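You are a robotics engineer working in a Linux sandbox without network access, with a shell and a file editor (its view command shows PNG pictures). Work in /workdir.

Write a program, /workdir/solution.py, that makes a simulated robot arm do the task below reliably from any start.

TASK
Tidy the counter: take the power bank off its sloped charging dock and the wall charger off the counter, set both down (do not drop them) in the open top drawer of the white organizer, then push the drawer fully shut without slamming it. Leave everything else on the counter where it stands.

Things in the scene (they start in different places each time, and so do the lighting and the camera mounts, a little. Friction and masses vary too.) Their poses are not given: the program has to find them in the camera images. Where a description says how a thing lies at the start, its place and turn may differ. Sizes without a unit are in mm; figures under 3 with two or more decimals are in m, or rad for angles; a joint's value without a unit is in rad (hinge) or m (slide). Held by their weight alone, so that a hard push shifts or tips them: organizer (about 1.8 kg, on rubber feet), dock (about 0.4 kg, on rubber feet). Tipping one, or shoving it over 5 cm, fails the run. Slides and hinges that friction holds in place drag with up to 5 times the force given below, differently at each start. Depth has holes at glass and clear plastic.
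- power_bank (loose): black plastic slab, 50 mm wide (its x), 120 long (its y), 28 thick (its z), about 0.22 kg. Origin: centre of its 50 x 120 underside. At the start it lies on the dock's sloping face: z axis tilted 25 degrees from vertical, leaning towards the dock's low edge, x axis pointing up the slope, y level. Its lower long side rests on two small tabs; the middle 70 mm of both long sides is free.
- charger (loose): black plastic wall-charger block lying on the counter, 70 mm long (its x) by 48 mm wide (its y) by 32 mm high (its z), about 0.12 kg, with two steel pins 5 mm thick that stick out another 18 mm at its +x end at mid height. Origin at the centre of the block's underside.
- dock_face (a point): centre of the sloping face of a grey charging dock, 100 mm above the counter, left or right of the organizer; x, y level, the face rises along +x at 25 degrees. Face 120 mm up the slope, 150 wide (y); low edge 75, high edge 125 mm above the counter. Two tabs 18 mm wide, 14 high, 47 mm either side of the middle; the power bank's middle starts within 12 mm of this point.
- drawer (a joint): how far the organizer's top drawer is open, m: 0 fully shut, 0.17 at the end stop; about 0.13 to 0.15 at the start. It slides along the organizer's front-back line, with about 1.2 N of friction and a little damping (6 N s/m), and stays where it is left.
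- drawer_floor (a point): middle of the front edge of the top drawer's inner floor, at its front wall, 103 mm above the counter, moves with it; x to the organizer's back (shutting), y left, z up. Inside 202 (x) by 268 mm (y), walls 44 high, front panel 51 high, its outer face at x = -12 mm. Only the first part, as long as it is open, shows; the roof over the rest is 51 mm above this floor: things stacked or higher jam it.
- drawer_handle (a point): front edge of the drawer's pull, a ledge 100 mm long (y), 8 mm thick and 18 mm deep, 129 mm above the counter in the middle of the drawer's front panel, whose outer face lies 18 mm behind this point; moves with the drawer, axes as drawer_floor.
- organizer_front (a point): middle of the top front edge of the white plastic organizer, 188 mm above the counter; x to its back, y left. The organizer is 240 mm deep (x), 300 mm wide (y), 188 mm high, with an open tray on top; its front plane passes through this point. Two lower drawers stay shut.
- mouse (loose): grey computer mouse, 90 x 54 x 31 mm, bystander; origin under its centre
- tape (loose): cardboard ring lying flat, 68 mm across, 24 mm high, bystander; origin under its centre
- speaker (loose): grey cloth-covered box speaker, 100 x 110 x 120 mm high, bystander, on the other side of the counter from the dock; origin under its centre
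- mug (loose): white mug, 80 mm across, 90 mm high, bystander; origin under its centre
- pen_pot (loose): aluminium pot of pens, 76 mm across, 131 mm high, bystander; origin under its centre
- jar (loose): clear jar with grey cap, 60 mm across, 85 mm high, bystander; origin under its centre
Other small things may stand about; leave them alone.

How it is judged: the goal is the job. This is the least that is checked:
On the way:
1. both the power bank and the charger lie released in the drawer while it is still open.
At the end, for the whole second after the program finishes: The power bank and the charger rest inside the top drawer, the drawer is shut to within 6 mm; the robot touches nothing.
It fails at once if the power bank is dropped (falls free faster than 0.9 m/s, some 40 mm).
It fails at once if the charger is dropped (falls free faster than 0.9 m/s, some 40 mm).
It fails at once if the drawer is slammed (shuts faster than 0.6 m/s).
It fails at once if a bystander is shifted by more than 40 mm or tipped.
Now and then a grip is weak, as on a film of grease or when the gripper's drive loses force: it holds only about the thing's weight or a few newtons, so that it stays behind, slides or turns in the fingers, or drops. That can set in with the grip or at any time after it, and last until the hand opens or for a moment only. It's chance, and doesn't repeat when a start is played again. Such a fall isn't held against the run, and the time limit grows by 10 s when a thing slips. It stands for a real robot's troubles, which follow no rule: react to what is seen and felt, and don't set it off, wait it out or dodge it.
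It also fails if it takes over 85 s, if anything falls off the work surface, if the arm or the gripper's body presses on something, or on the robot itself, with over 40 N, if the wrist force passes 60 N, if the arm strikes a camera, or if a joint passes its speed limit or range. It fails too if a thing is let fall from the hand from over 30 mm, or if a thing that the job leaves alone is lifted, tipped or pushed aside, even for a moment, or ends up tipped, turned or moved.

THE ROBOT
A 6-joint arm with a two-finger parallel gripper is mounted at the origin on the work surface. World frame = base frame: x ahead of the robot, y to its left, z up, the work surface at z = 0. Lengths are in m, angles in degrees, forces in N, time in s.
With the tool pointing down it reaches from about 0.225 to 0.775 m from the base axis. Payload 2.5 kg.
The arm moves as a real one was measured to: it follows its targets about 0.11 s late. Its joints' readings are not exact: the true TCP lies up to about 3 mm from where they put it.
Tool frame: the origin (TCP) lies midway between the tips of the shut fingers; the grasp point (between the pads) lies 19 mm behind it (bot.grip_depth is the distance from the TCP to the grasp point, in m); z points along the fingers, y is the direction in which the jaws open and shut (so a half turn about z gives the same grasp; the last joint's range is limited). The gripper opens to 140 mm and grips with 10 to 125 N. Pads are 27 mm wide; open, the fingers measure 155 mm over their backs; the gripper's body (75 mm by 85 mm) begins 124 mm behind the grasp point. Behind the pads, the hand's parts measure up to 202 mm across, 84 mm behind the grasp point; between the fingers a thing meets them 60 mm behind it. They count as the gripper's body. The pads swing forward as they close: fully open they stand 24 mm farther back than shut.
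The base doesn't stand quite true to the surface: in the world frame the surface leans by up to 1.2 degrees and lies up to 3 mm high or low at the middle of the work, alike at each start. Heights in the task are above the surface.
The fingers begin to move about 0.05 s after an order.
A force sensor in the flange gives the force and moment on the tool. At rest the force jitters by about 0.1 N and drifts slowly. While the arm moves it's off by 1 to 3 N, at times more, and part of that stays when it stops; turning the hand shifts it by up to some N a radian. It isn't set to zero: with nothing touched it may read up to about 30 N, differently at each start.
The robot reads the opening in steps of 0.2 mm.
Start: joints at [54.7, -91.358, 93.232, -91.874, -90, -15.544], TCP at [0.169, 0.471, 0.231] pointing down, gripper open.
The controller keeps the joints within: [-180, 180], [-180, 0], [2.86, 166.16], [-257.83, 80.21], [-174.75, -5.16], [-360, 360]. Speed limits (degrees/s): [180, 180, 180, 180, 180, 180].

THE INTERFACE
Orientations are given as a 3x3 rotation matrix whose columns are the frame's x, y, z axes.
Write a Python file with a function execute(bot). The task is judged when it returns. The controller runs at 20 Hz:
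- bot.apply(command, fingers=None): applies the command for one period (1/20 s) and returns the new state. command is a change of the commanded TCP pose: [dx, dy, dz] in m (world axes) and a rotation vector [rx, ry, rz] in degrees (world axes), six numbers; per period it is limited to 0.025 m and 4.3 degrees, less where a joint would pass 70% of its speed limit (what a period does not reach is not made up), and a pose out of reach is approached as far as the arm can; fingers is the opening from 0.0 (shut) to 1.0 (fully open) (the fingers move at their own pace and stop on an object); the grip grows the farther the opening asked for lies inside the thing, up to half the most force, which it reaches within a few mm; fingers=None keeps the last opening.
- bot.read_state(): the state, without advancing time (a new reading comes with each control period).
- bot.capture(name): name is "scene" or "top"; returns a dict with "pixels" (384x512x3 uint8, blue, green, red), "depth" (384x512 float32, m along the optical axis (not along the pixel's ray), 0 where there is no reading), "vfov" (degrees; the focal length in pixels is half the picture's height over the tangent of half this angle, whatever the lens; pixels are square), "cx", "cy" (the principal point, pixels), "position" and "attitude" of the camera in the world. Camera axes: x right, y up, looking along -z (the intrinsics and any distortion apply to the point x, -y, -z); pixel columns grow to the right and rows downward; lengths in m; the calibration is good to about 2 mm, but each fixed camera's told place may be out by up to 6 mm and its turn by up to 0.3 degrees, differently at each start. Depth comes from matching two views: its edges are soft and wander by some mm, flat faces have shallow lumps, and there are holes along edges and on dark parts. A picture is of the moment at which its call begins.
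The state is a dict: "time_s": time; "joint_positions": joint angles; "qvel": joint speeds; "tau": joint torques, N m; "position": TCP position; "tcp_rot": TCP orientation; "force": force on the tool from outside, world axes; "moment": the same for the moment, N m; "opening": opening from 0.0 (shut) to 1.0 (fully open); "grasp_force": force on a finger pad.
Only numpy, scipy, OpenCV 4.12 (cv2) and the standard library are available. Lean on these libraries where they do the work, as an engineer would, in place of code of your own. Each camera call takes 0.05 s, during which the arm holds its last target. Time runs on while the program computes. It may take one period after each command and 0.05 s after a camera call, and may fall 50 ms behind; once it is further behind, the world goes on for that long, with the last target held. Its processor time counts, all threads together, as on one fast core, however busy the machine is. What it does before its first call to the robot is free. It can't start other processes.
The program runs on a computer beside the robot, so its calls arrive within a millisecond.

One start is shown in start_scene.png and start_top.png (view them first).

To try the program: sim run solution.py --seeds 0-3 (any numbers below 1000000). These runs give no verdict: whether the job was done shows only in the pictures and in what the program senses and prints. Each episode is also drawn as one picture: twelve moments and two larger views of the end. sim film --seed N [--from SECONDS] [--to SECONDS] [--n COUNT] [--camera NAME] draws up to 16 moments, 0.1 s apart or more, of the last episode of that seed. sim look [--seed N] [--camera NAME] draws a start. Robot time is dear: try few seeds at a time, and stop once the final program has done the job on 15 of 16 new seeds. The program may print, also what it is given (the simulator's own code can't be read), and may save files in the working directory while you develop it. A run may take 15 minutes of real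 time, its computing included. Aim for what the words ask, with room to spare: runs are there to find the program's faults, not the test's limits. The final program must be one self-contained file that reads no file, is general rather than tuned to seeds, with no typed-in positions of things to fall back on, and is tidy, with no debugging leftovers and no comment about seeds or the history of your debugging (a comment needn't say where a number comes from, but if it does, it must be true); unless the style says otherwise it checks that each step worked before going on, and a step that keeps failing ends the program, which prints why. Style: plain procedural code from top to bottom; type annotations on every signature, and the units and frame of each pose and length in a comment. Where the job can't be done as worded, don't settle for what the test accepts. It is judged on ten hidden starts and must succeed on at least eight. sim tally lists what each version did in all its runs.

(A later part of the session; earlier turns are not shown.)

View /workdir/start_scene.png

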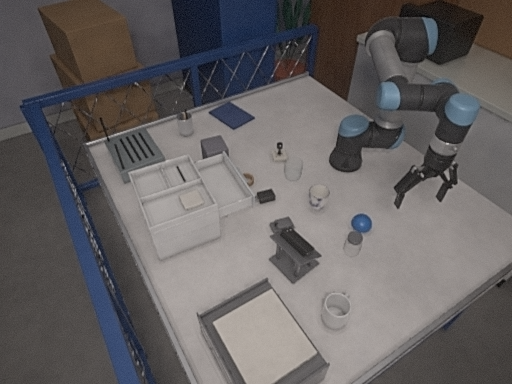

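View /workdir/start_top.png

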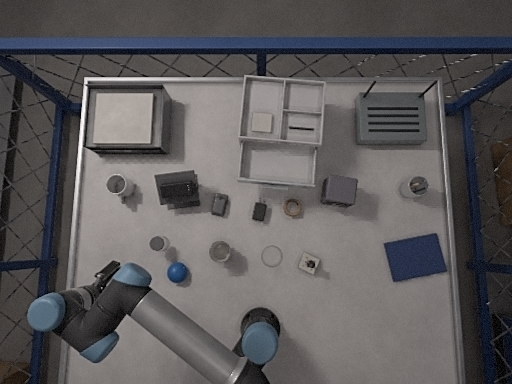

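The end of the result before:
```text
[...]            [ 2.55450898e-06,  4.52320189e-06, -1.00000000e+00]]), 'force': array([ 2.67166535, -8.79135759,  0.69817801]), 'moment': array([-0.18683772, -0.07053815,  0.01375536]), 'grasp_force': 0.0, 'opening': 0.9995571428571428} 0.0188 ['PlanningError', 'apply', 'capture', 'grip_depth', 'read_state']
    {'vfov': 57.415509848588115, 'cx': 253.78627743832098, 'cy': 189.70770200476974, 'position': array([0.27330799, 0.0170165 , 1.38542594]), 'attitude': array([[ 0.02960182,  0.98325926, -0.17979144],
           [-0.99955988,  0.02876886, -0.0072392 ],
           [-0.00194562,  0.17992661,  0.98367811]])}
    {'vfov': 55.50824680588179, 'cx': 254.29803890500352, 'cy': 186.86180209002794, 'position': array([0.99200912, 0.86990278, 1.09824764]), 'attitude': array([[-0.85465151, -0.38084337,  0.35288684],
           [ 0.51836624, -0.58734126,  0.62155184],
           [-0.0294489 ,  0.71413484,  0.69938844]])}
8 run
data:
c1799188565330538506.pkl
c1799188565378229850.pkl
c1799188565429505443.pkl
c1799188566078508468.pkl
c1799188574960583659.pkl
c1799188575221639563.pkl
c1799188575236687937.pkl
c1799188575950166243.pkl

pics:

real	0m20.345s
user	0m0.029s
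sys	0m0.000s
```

```bash
cd /workdir/data; mv c*8508468.pkl s0.pkl; mv c*229850.pkl s1.pkl; mv c*538506.pkl s2.pkl; mv c*505443.pkl s3.pkl; mv c*583659.pkl s4.pkl; mv c*687937.pkl s5.pkl; mv c*639563.pkl s6.pkl; mv c*166243.pkl s7.pkl; cd ..
cat > v.py <<'E'
import pickle,numpy as np,cv2
def cloud(c,d):
    f=192/np.tan(np.radians(c['vfov'])/2)
    v,u=np.mgrid[:384,:512]
    p=np.stack([(u-c['cx'])/f*d,-(v-c['cy'])/f*d,-d],-1)
    return p@c['attitude'].T+c['position']
def avg(L):
    D=np.stack([c['depth'] for c in L]); n=(D>0).sum(0)
    return np.mean([c['pixels'] for c in L],0), np.where(n>0,D.sum(0)/np.maximum(n,1),np.nan)
if __name__=='__main__':
  for cam,box in(('top',(60,270,110,410)),('scene',(110,320,80,380))):
    rows=[]
    for s in range(8):
        d=pickle.load(open(f'data/s{s}.pkl','rb'))[cam]
        im,D=avg(d);P=cloud(d[0],D)
        h=cv2.applyColorMap(np.clip(np.nan_to_num(P[...,2]+.02)/.22*255,0,255).astype('u1'),cv2.COLORMAP_TURBO);h[np.isnan(D)]=0
        a,b,c,e=box
        rows.append(cv2.resize(np.hstack([np.clip(im*1.4,0,255).astype('u1')[a:b,c:e],h[a:b,c:e]]),None,fx=3,fy=3,interpolation=cv2.INTER_CUBIC))
        S=np.stack([c['depth'] for c in d]); ok=(S>0).all(0)
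        print(cam,s,np.median(S.std(0)[a:b,c:e][ok[a:b,c:e]]),np.median(np.std([c['pixels'] for c in d],0)))
    for k in range(0,8,3): cv2.imwrite(f'pics/{cam}{k}.png',np.vstack(rows[k:k+3]))
E
python3 v.py
```

View /workdir/pics/top0.png

View /workdir/pics/top3.png

View /workdir/pics/scene0.png

```text
top 0 0.0030211096 1.9324531042175384
top 1 0.003142692 1.9324531042175384
top 2 0.0031340262 2.165063509461097
top 3 0.0030666539 2.0463381929681126
top 4 0.003135874 1.984313483298443
top 5 0.0030769133 2.1469455046647083
top 6 0.0030331756 2.0879116360612584
top 7 0.0030617092 1.9364916731037085
scene 0 0.0037341928 2.165063509461097
scene 1 0.0035248515 2.23606797749979
scene 2 0.0037616547 2.1758618981911515
scene 3 0.0036966237 2.222048604328897
scene 4 0.0037727277 2.23606797749979
scene 5 0.003664012 2.222048604328897
scene 6 0.003592131 2.2878756522153907
scene 7 0.0036308323 2.1469455046647083
```

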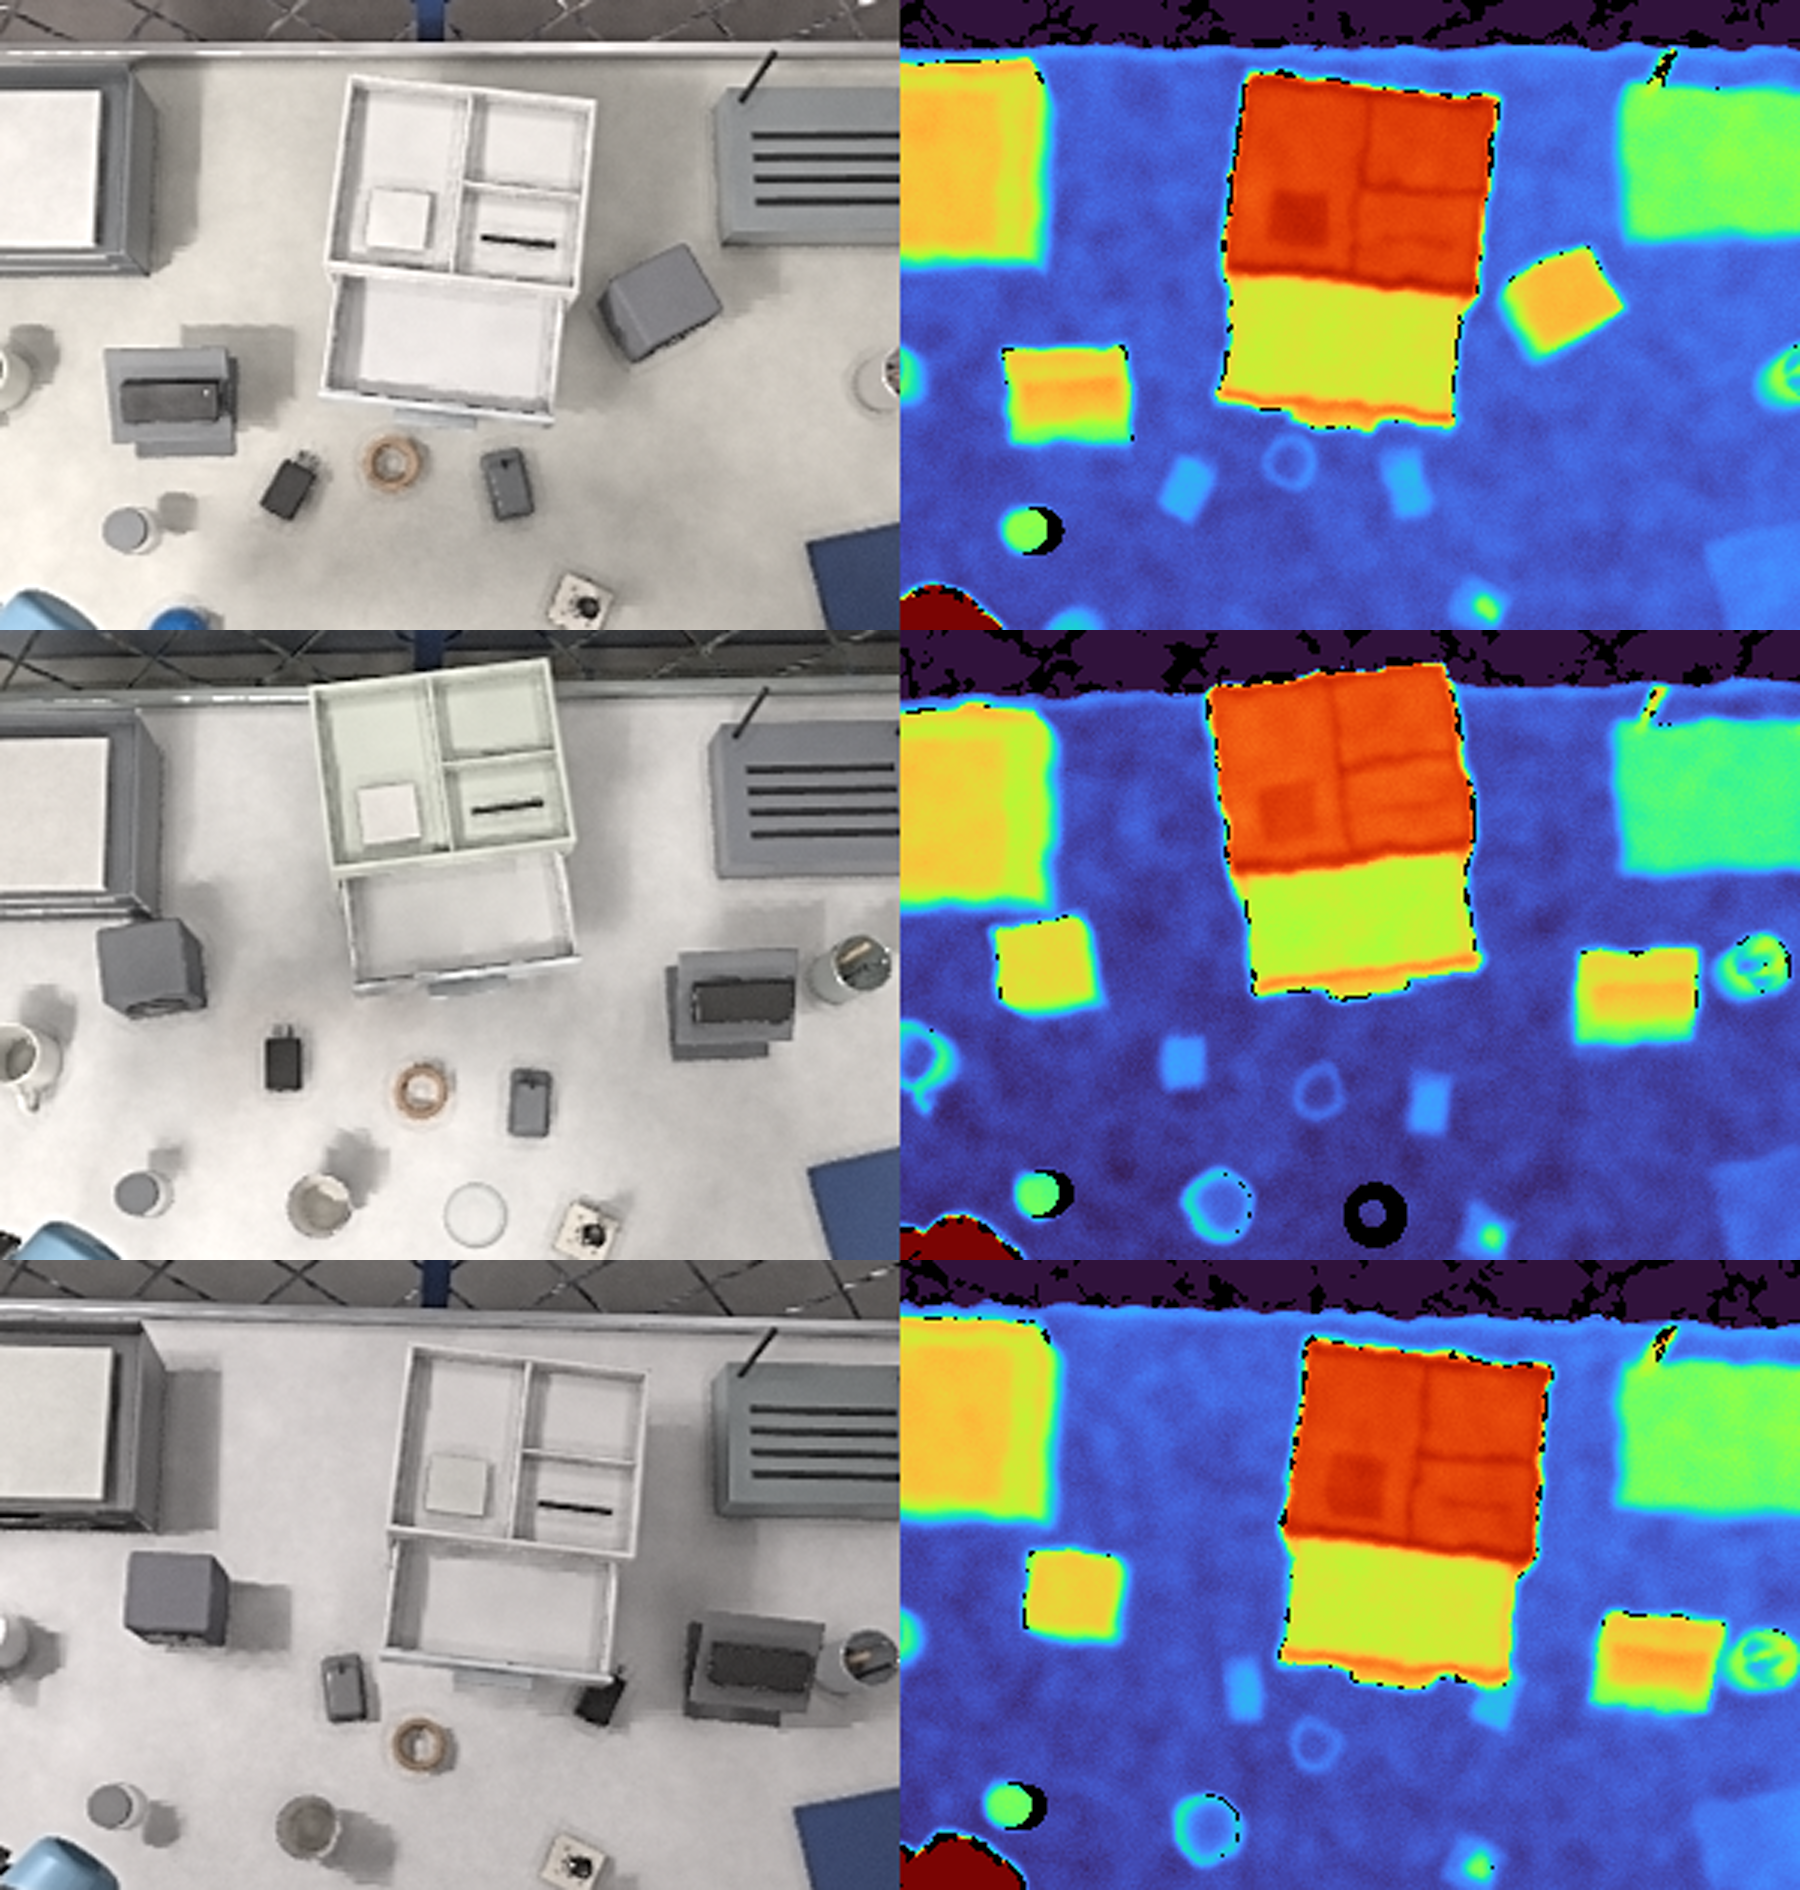

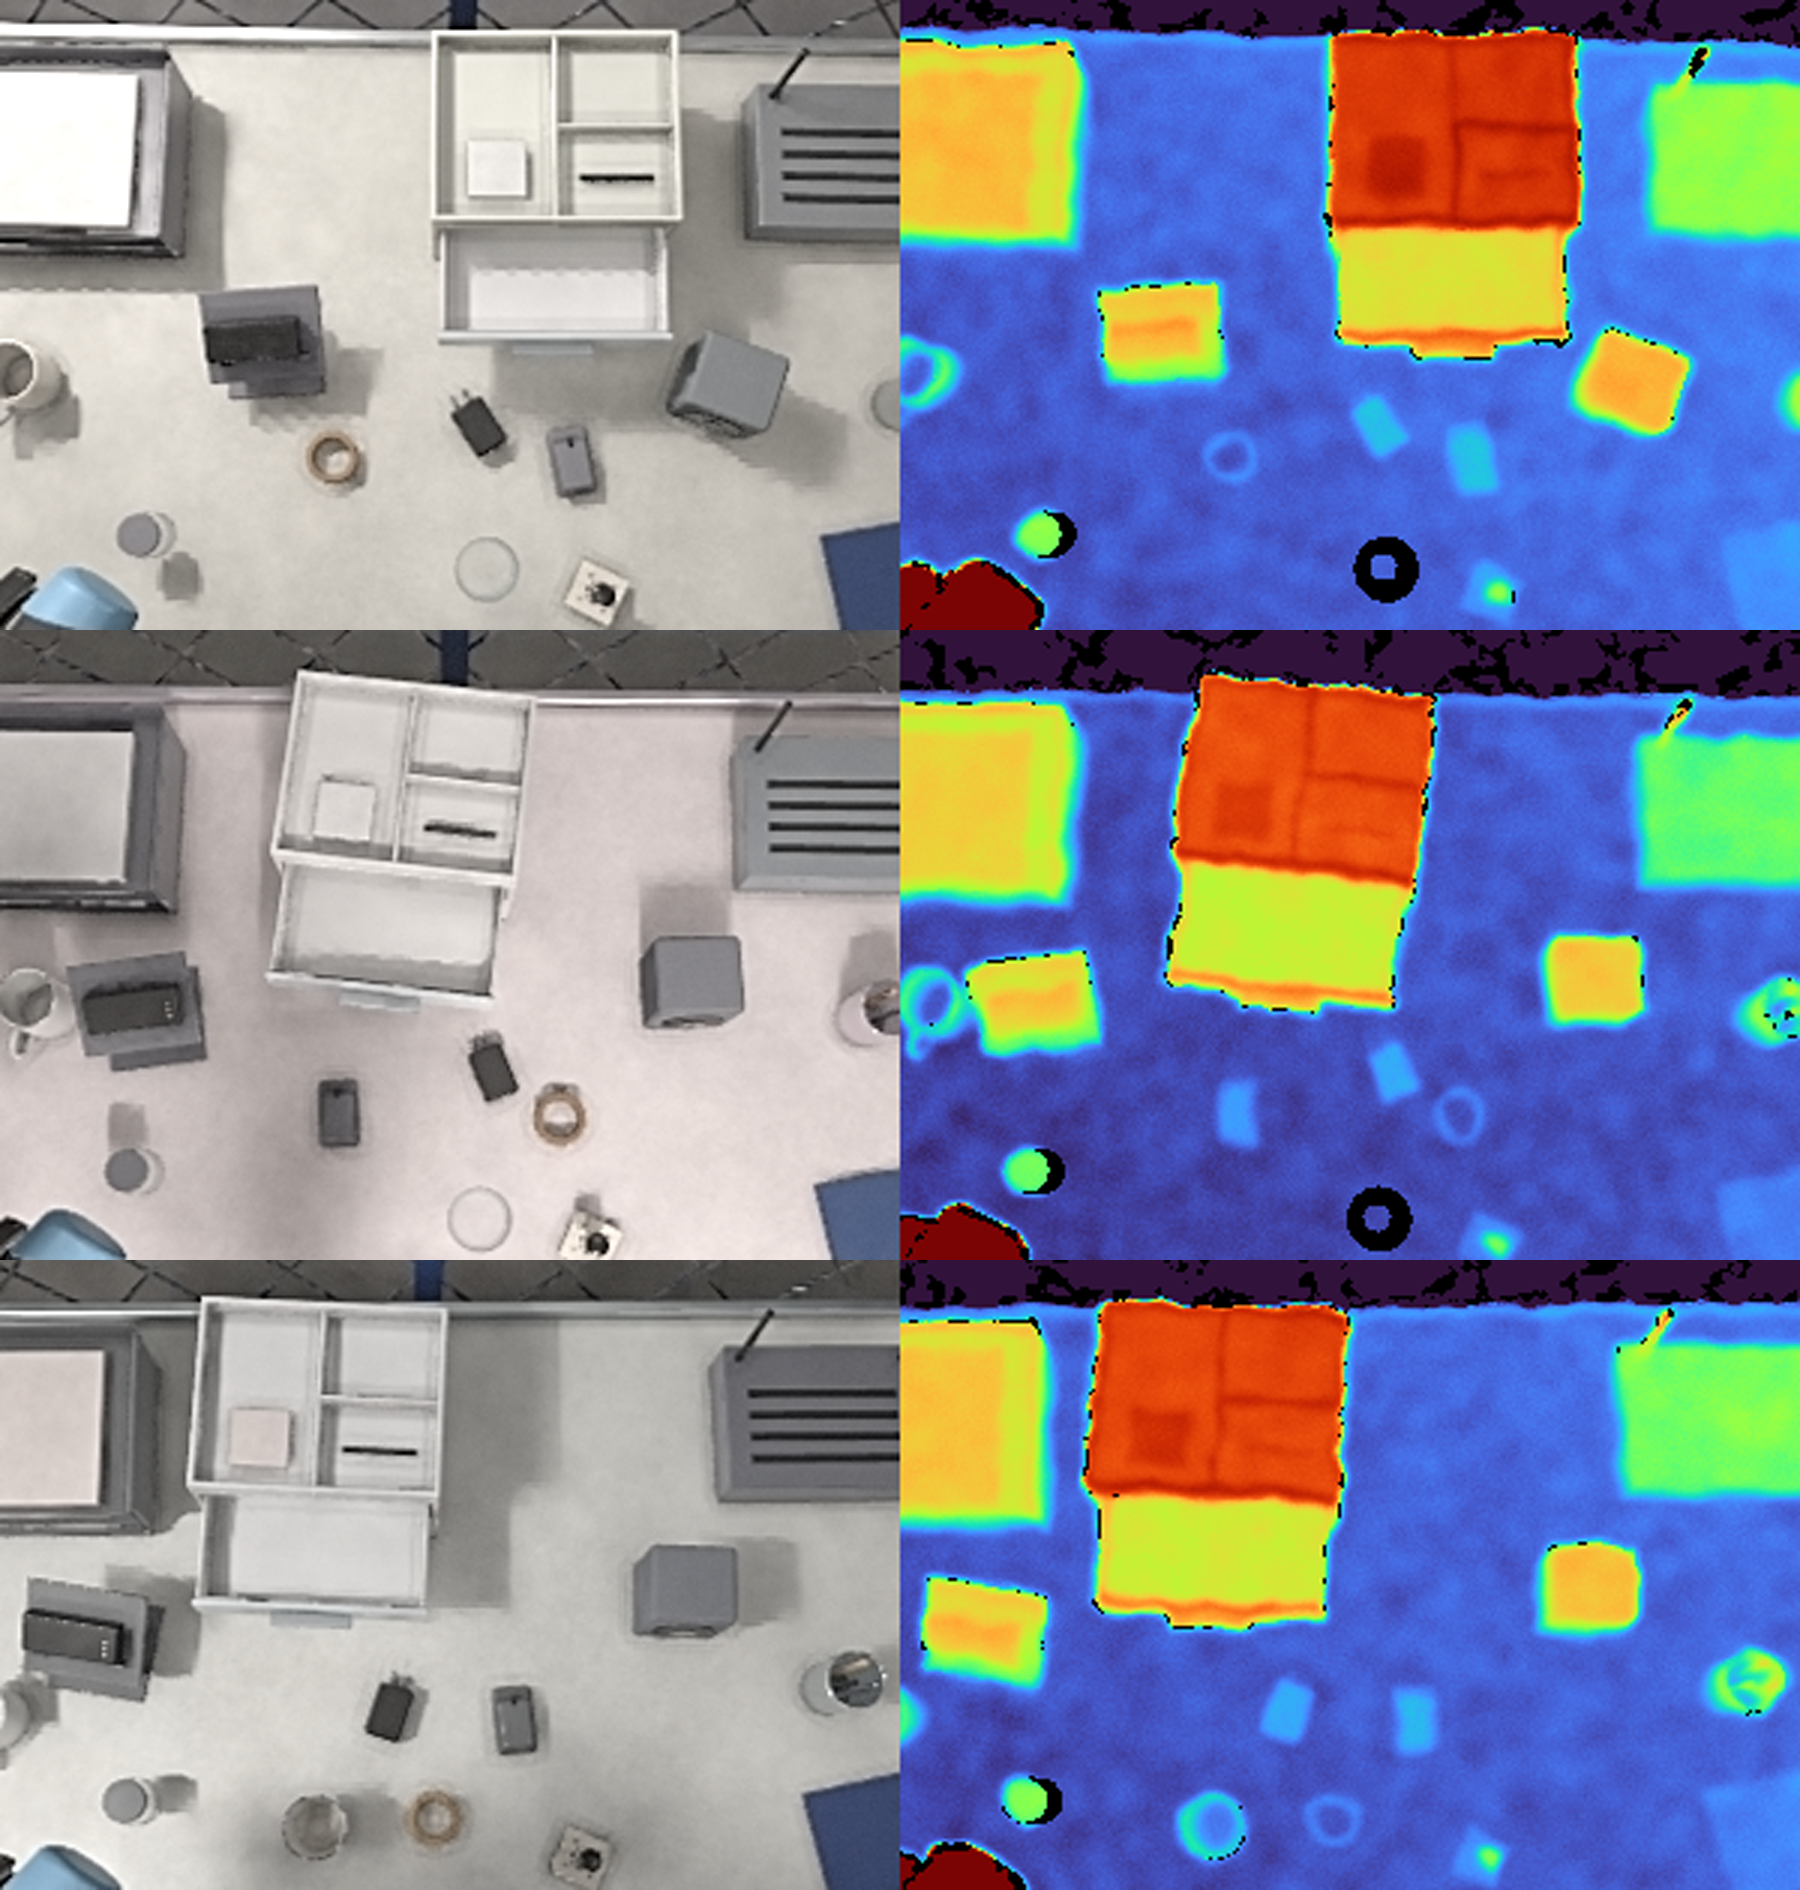

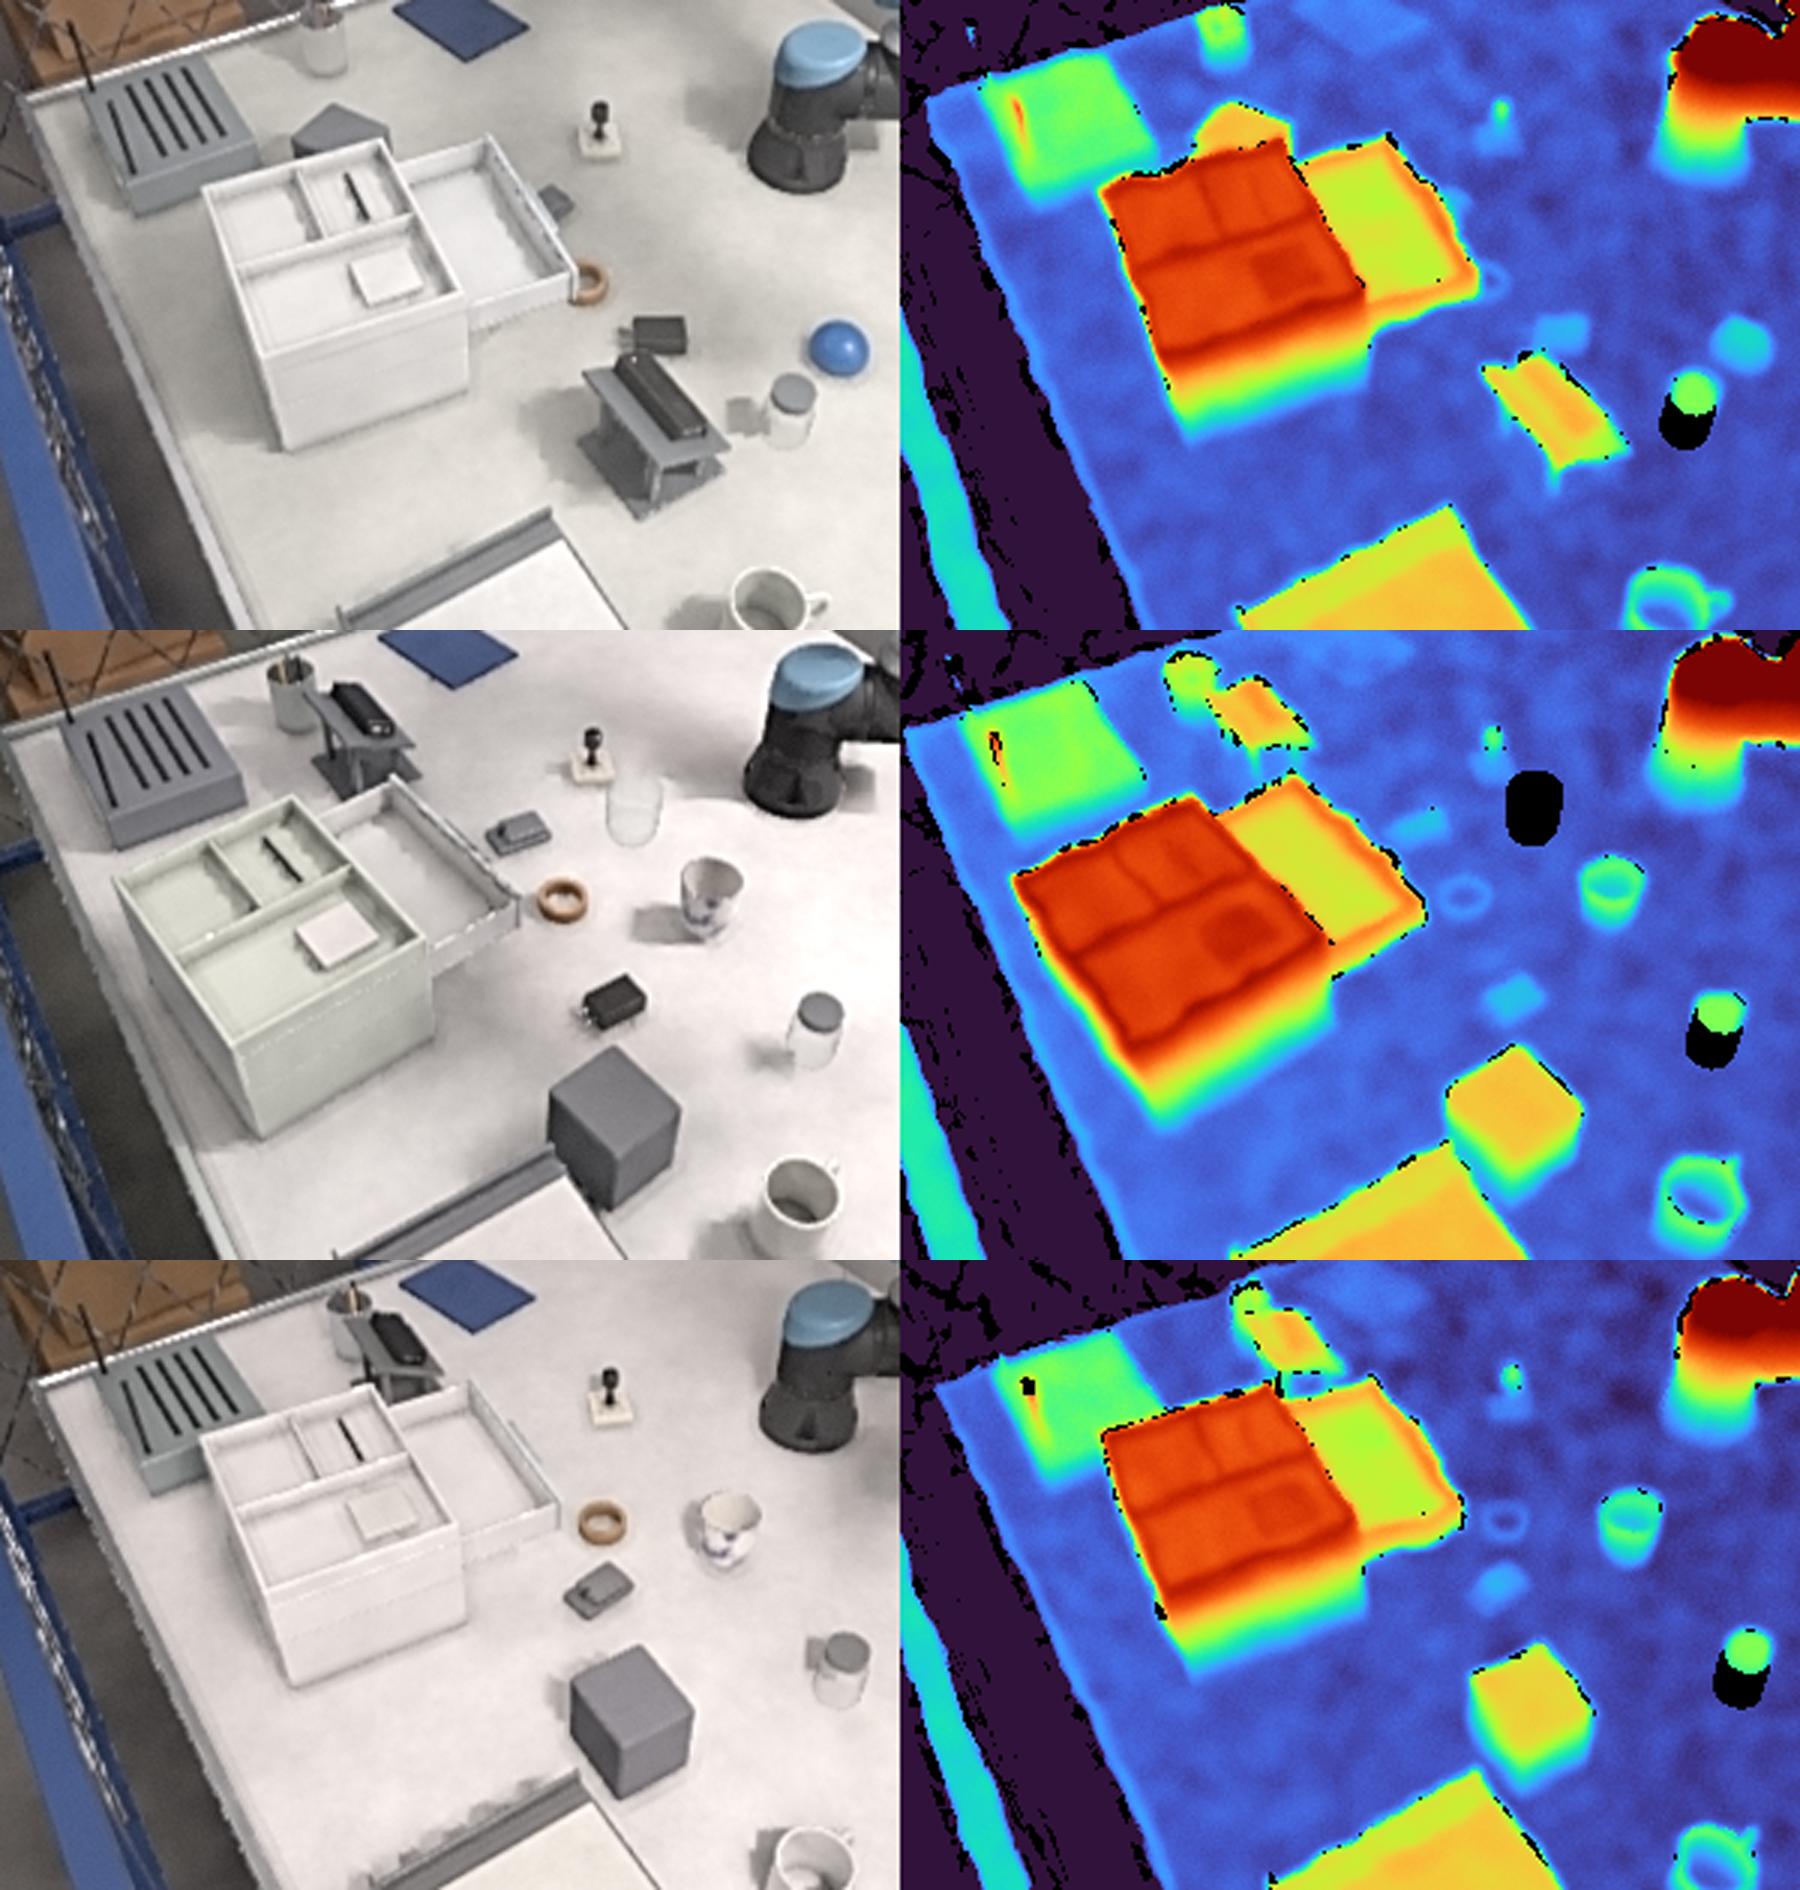

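```bash
cd /workdir; time sim look --seed 8 --camera top; ls pics; for s in $(seq 9 47); do sim look --seed $s --camera top >/dev/null; done; ls pics | head -20
```

```bash
cd /workdir; cat > cap2.py <<'E'
import pickle, numpy as np
from scipy.spatial.transform import Rotation as Ro
def execute(bot):
    s=bot.read_state(); P=s['position'].copy(); R=s['tcp_rot'].copy(); log=[]
    def go(p,r,n,f=None):
        nonlocal P,R
        rv=Ro.from_matrix(r@R.T).as_rotvec(degrees=True); dp=np.array(p)-P
        u=np.linspace(0,1,n+1); w=np.diff(3*u*u-2*u**3)
        for k in w: log.append(bot.apply(np.r_[dp*k,rv*k],f))
        for k in range(8): log.append(bot.apply(np.zeros(6),f))
        P=np.array(p);R=r
        print(log[-1]['position']-P,log[-1]['joint_positions'],log[-1]['force'])
    D=np.array([[0,1,0],[1,0,0],[0,0,-1.]])
    go([.4,.3,.45],D,30)
    D2=Ro.from_euler('z',90,degrees=True).as_matrix()@D
    H=Ro.from_euler('y',-90,degrees=True).as_matrix()@D2
    H=Ro.from_euler('z',-80,degrees=True).as_matrix()@H
    go([.4,-.05,.75],H,60)
    out={}
    for f in(1,.7,.55,.45,.35,0):
        o=[bot.apply(np.zeros(6),f)['opening'] for k in range(14)];print(np.round(o,3))
        out[f]=([bot.capture('top') for _ in range(2)],bot.read_state())
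    go(P,H@Ro.from_euler('z',90,degrees=True).as_matrix(),36,.55)
    out['side']=([bot.capture('top') for _ in range(2)],bot.read_state())
    pickle.dump((out,log),open('/workdir/data/grip.pkl','wb'))
E
sim run cap2.py --seeds 0
```

```text
picture: /workdir/pics/look_1.png
look_1.png
scene0.png
scene3.png
scene6.png
top0.png
top3.png
top6.png
look_1.png
look_10.png
look_11.png
look_12.png
look_13.png
look_14.png
look_15.png
look_16.png
look_17.png
look_18.png
look_19.png
look_2.png
look_20.png
look_21.png
look_22.png
look_23.png
look_24.png
look_25.png
look_26.png
look_27.png

real	0m2.305s
user	0m0.042s
sys	0m0.004s
```

```text
seed 0: stopped at 4.13 s: the arm or the gripper's body pressed on something with over 40 N (4.13 s)
  peaks (forces smoothed over 0.04 s; joint_speed as a share of its limit): {'wrist_N': 43.36, 'joint_speed': 0.46}
  printed:
    [ 7.42563440e-06  8.01377345e-06 -4.38987810e-06] [ 21.32434322 -83.24916335  51.06291543 -57.81396254 -89.99883536
     -68.67242949] [  1.88207613  10.27759039 -16.37844907]
seed 0 drawn, picture: /workdir/pics/film_9_0.png
1 run
```

View /workdir/pics/film_9_0.png

```bash
cd /workdir; python3 -c "
import cv2,numpy as np
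I=[cv2.imread(f'pics/look_{i}.png') for i in range(1,41)];print(I[0].shape)
k=I[0].shape[1]/512
T=[]
for i,m in enumerate(I):
    t=cv2.resize(m[int(110*k):int(280*k),int(110*k):int(410*k)],(390,221),interpolation=cv2.INTER_CUBIC);t=cv2.convertScaleAbs(t,alpha=1.3);cv2.putText(t,str(i+8),(3,18),0,.6,(0,0,255),2);T.append(t)
cv2.imwrite('pics/m.png',np.vstack([np.hstack(T[i:i+5]) for i in range(0,40,5)]))"
```

View /workdir/pics/m.png

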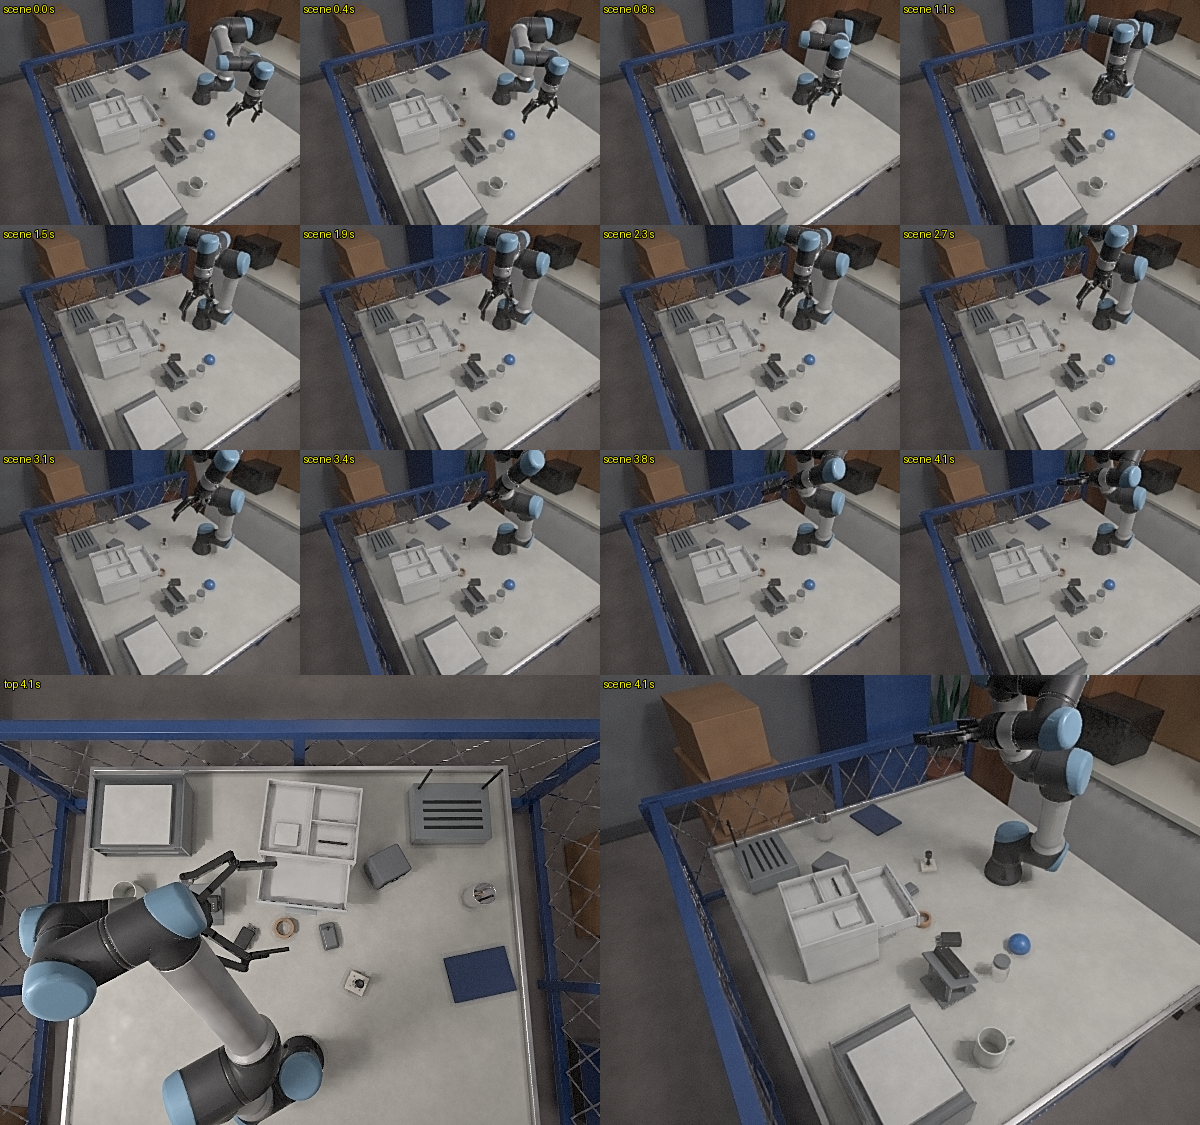

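```text
(384, 512, 3)
```

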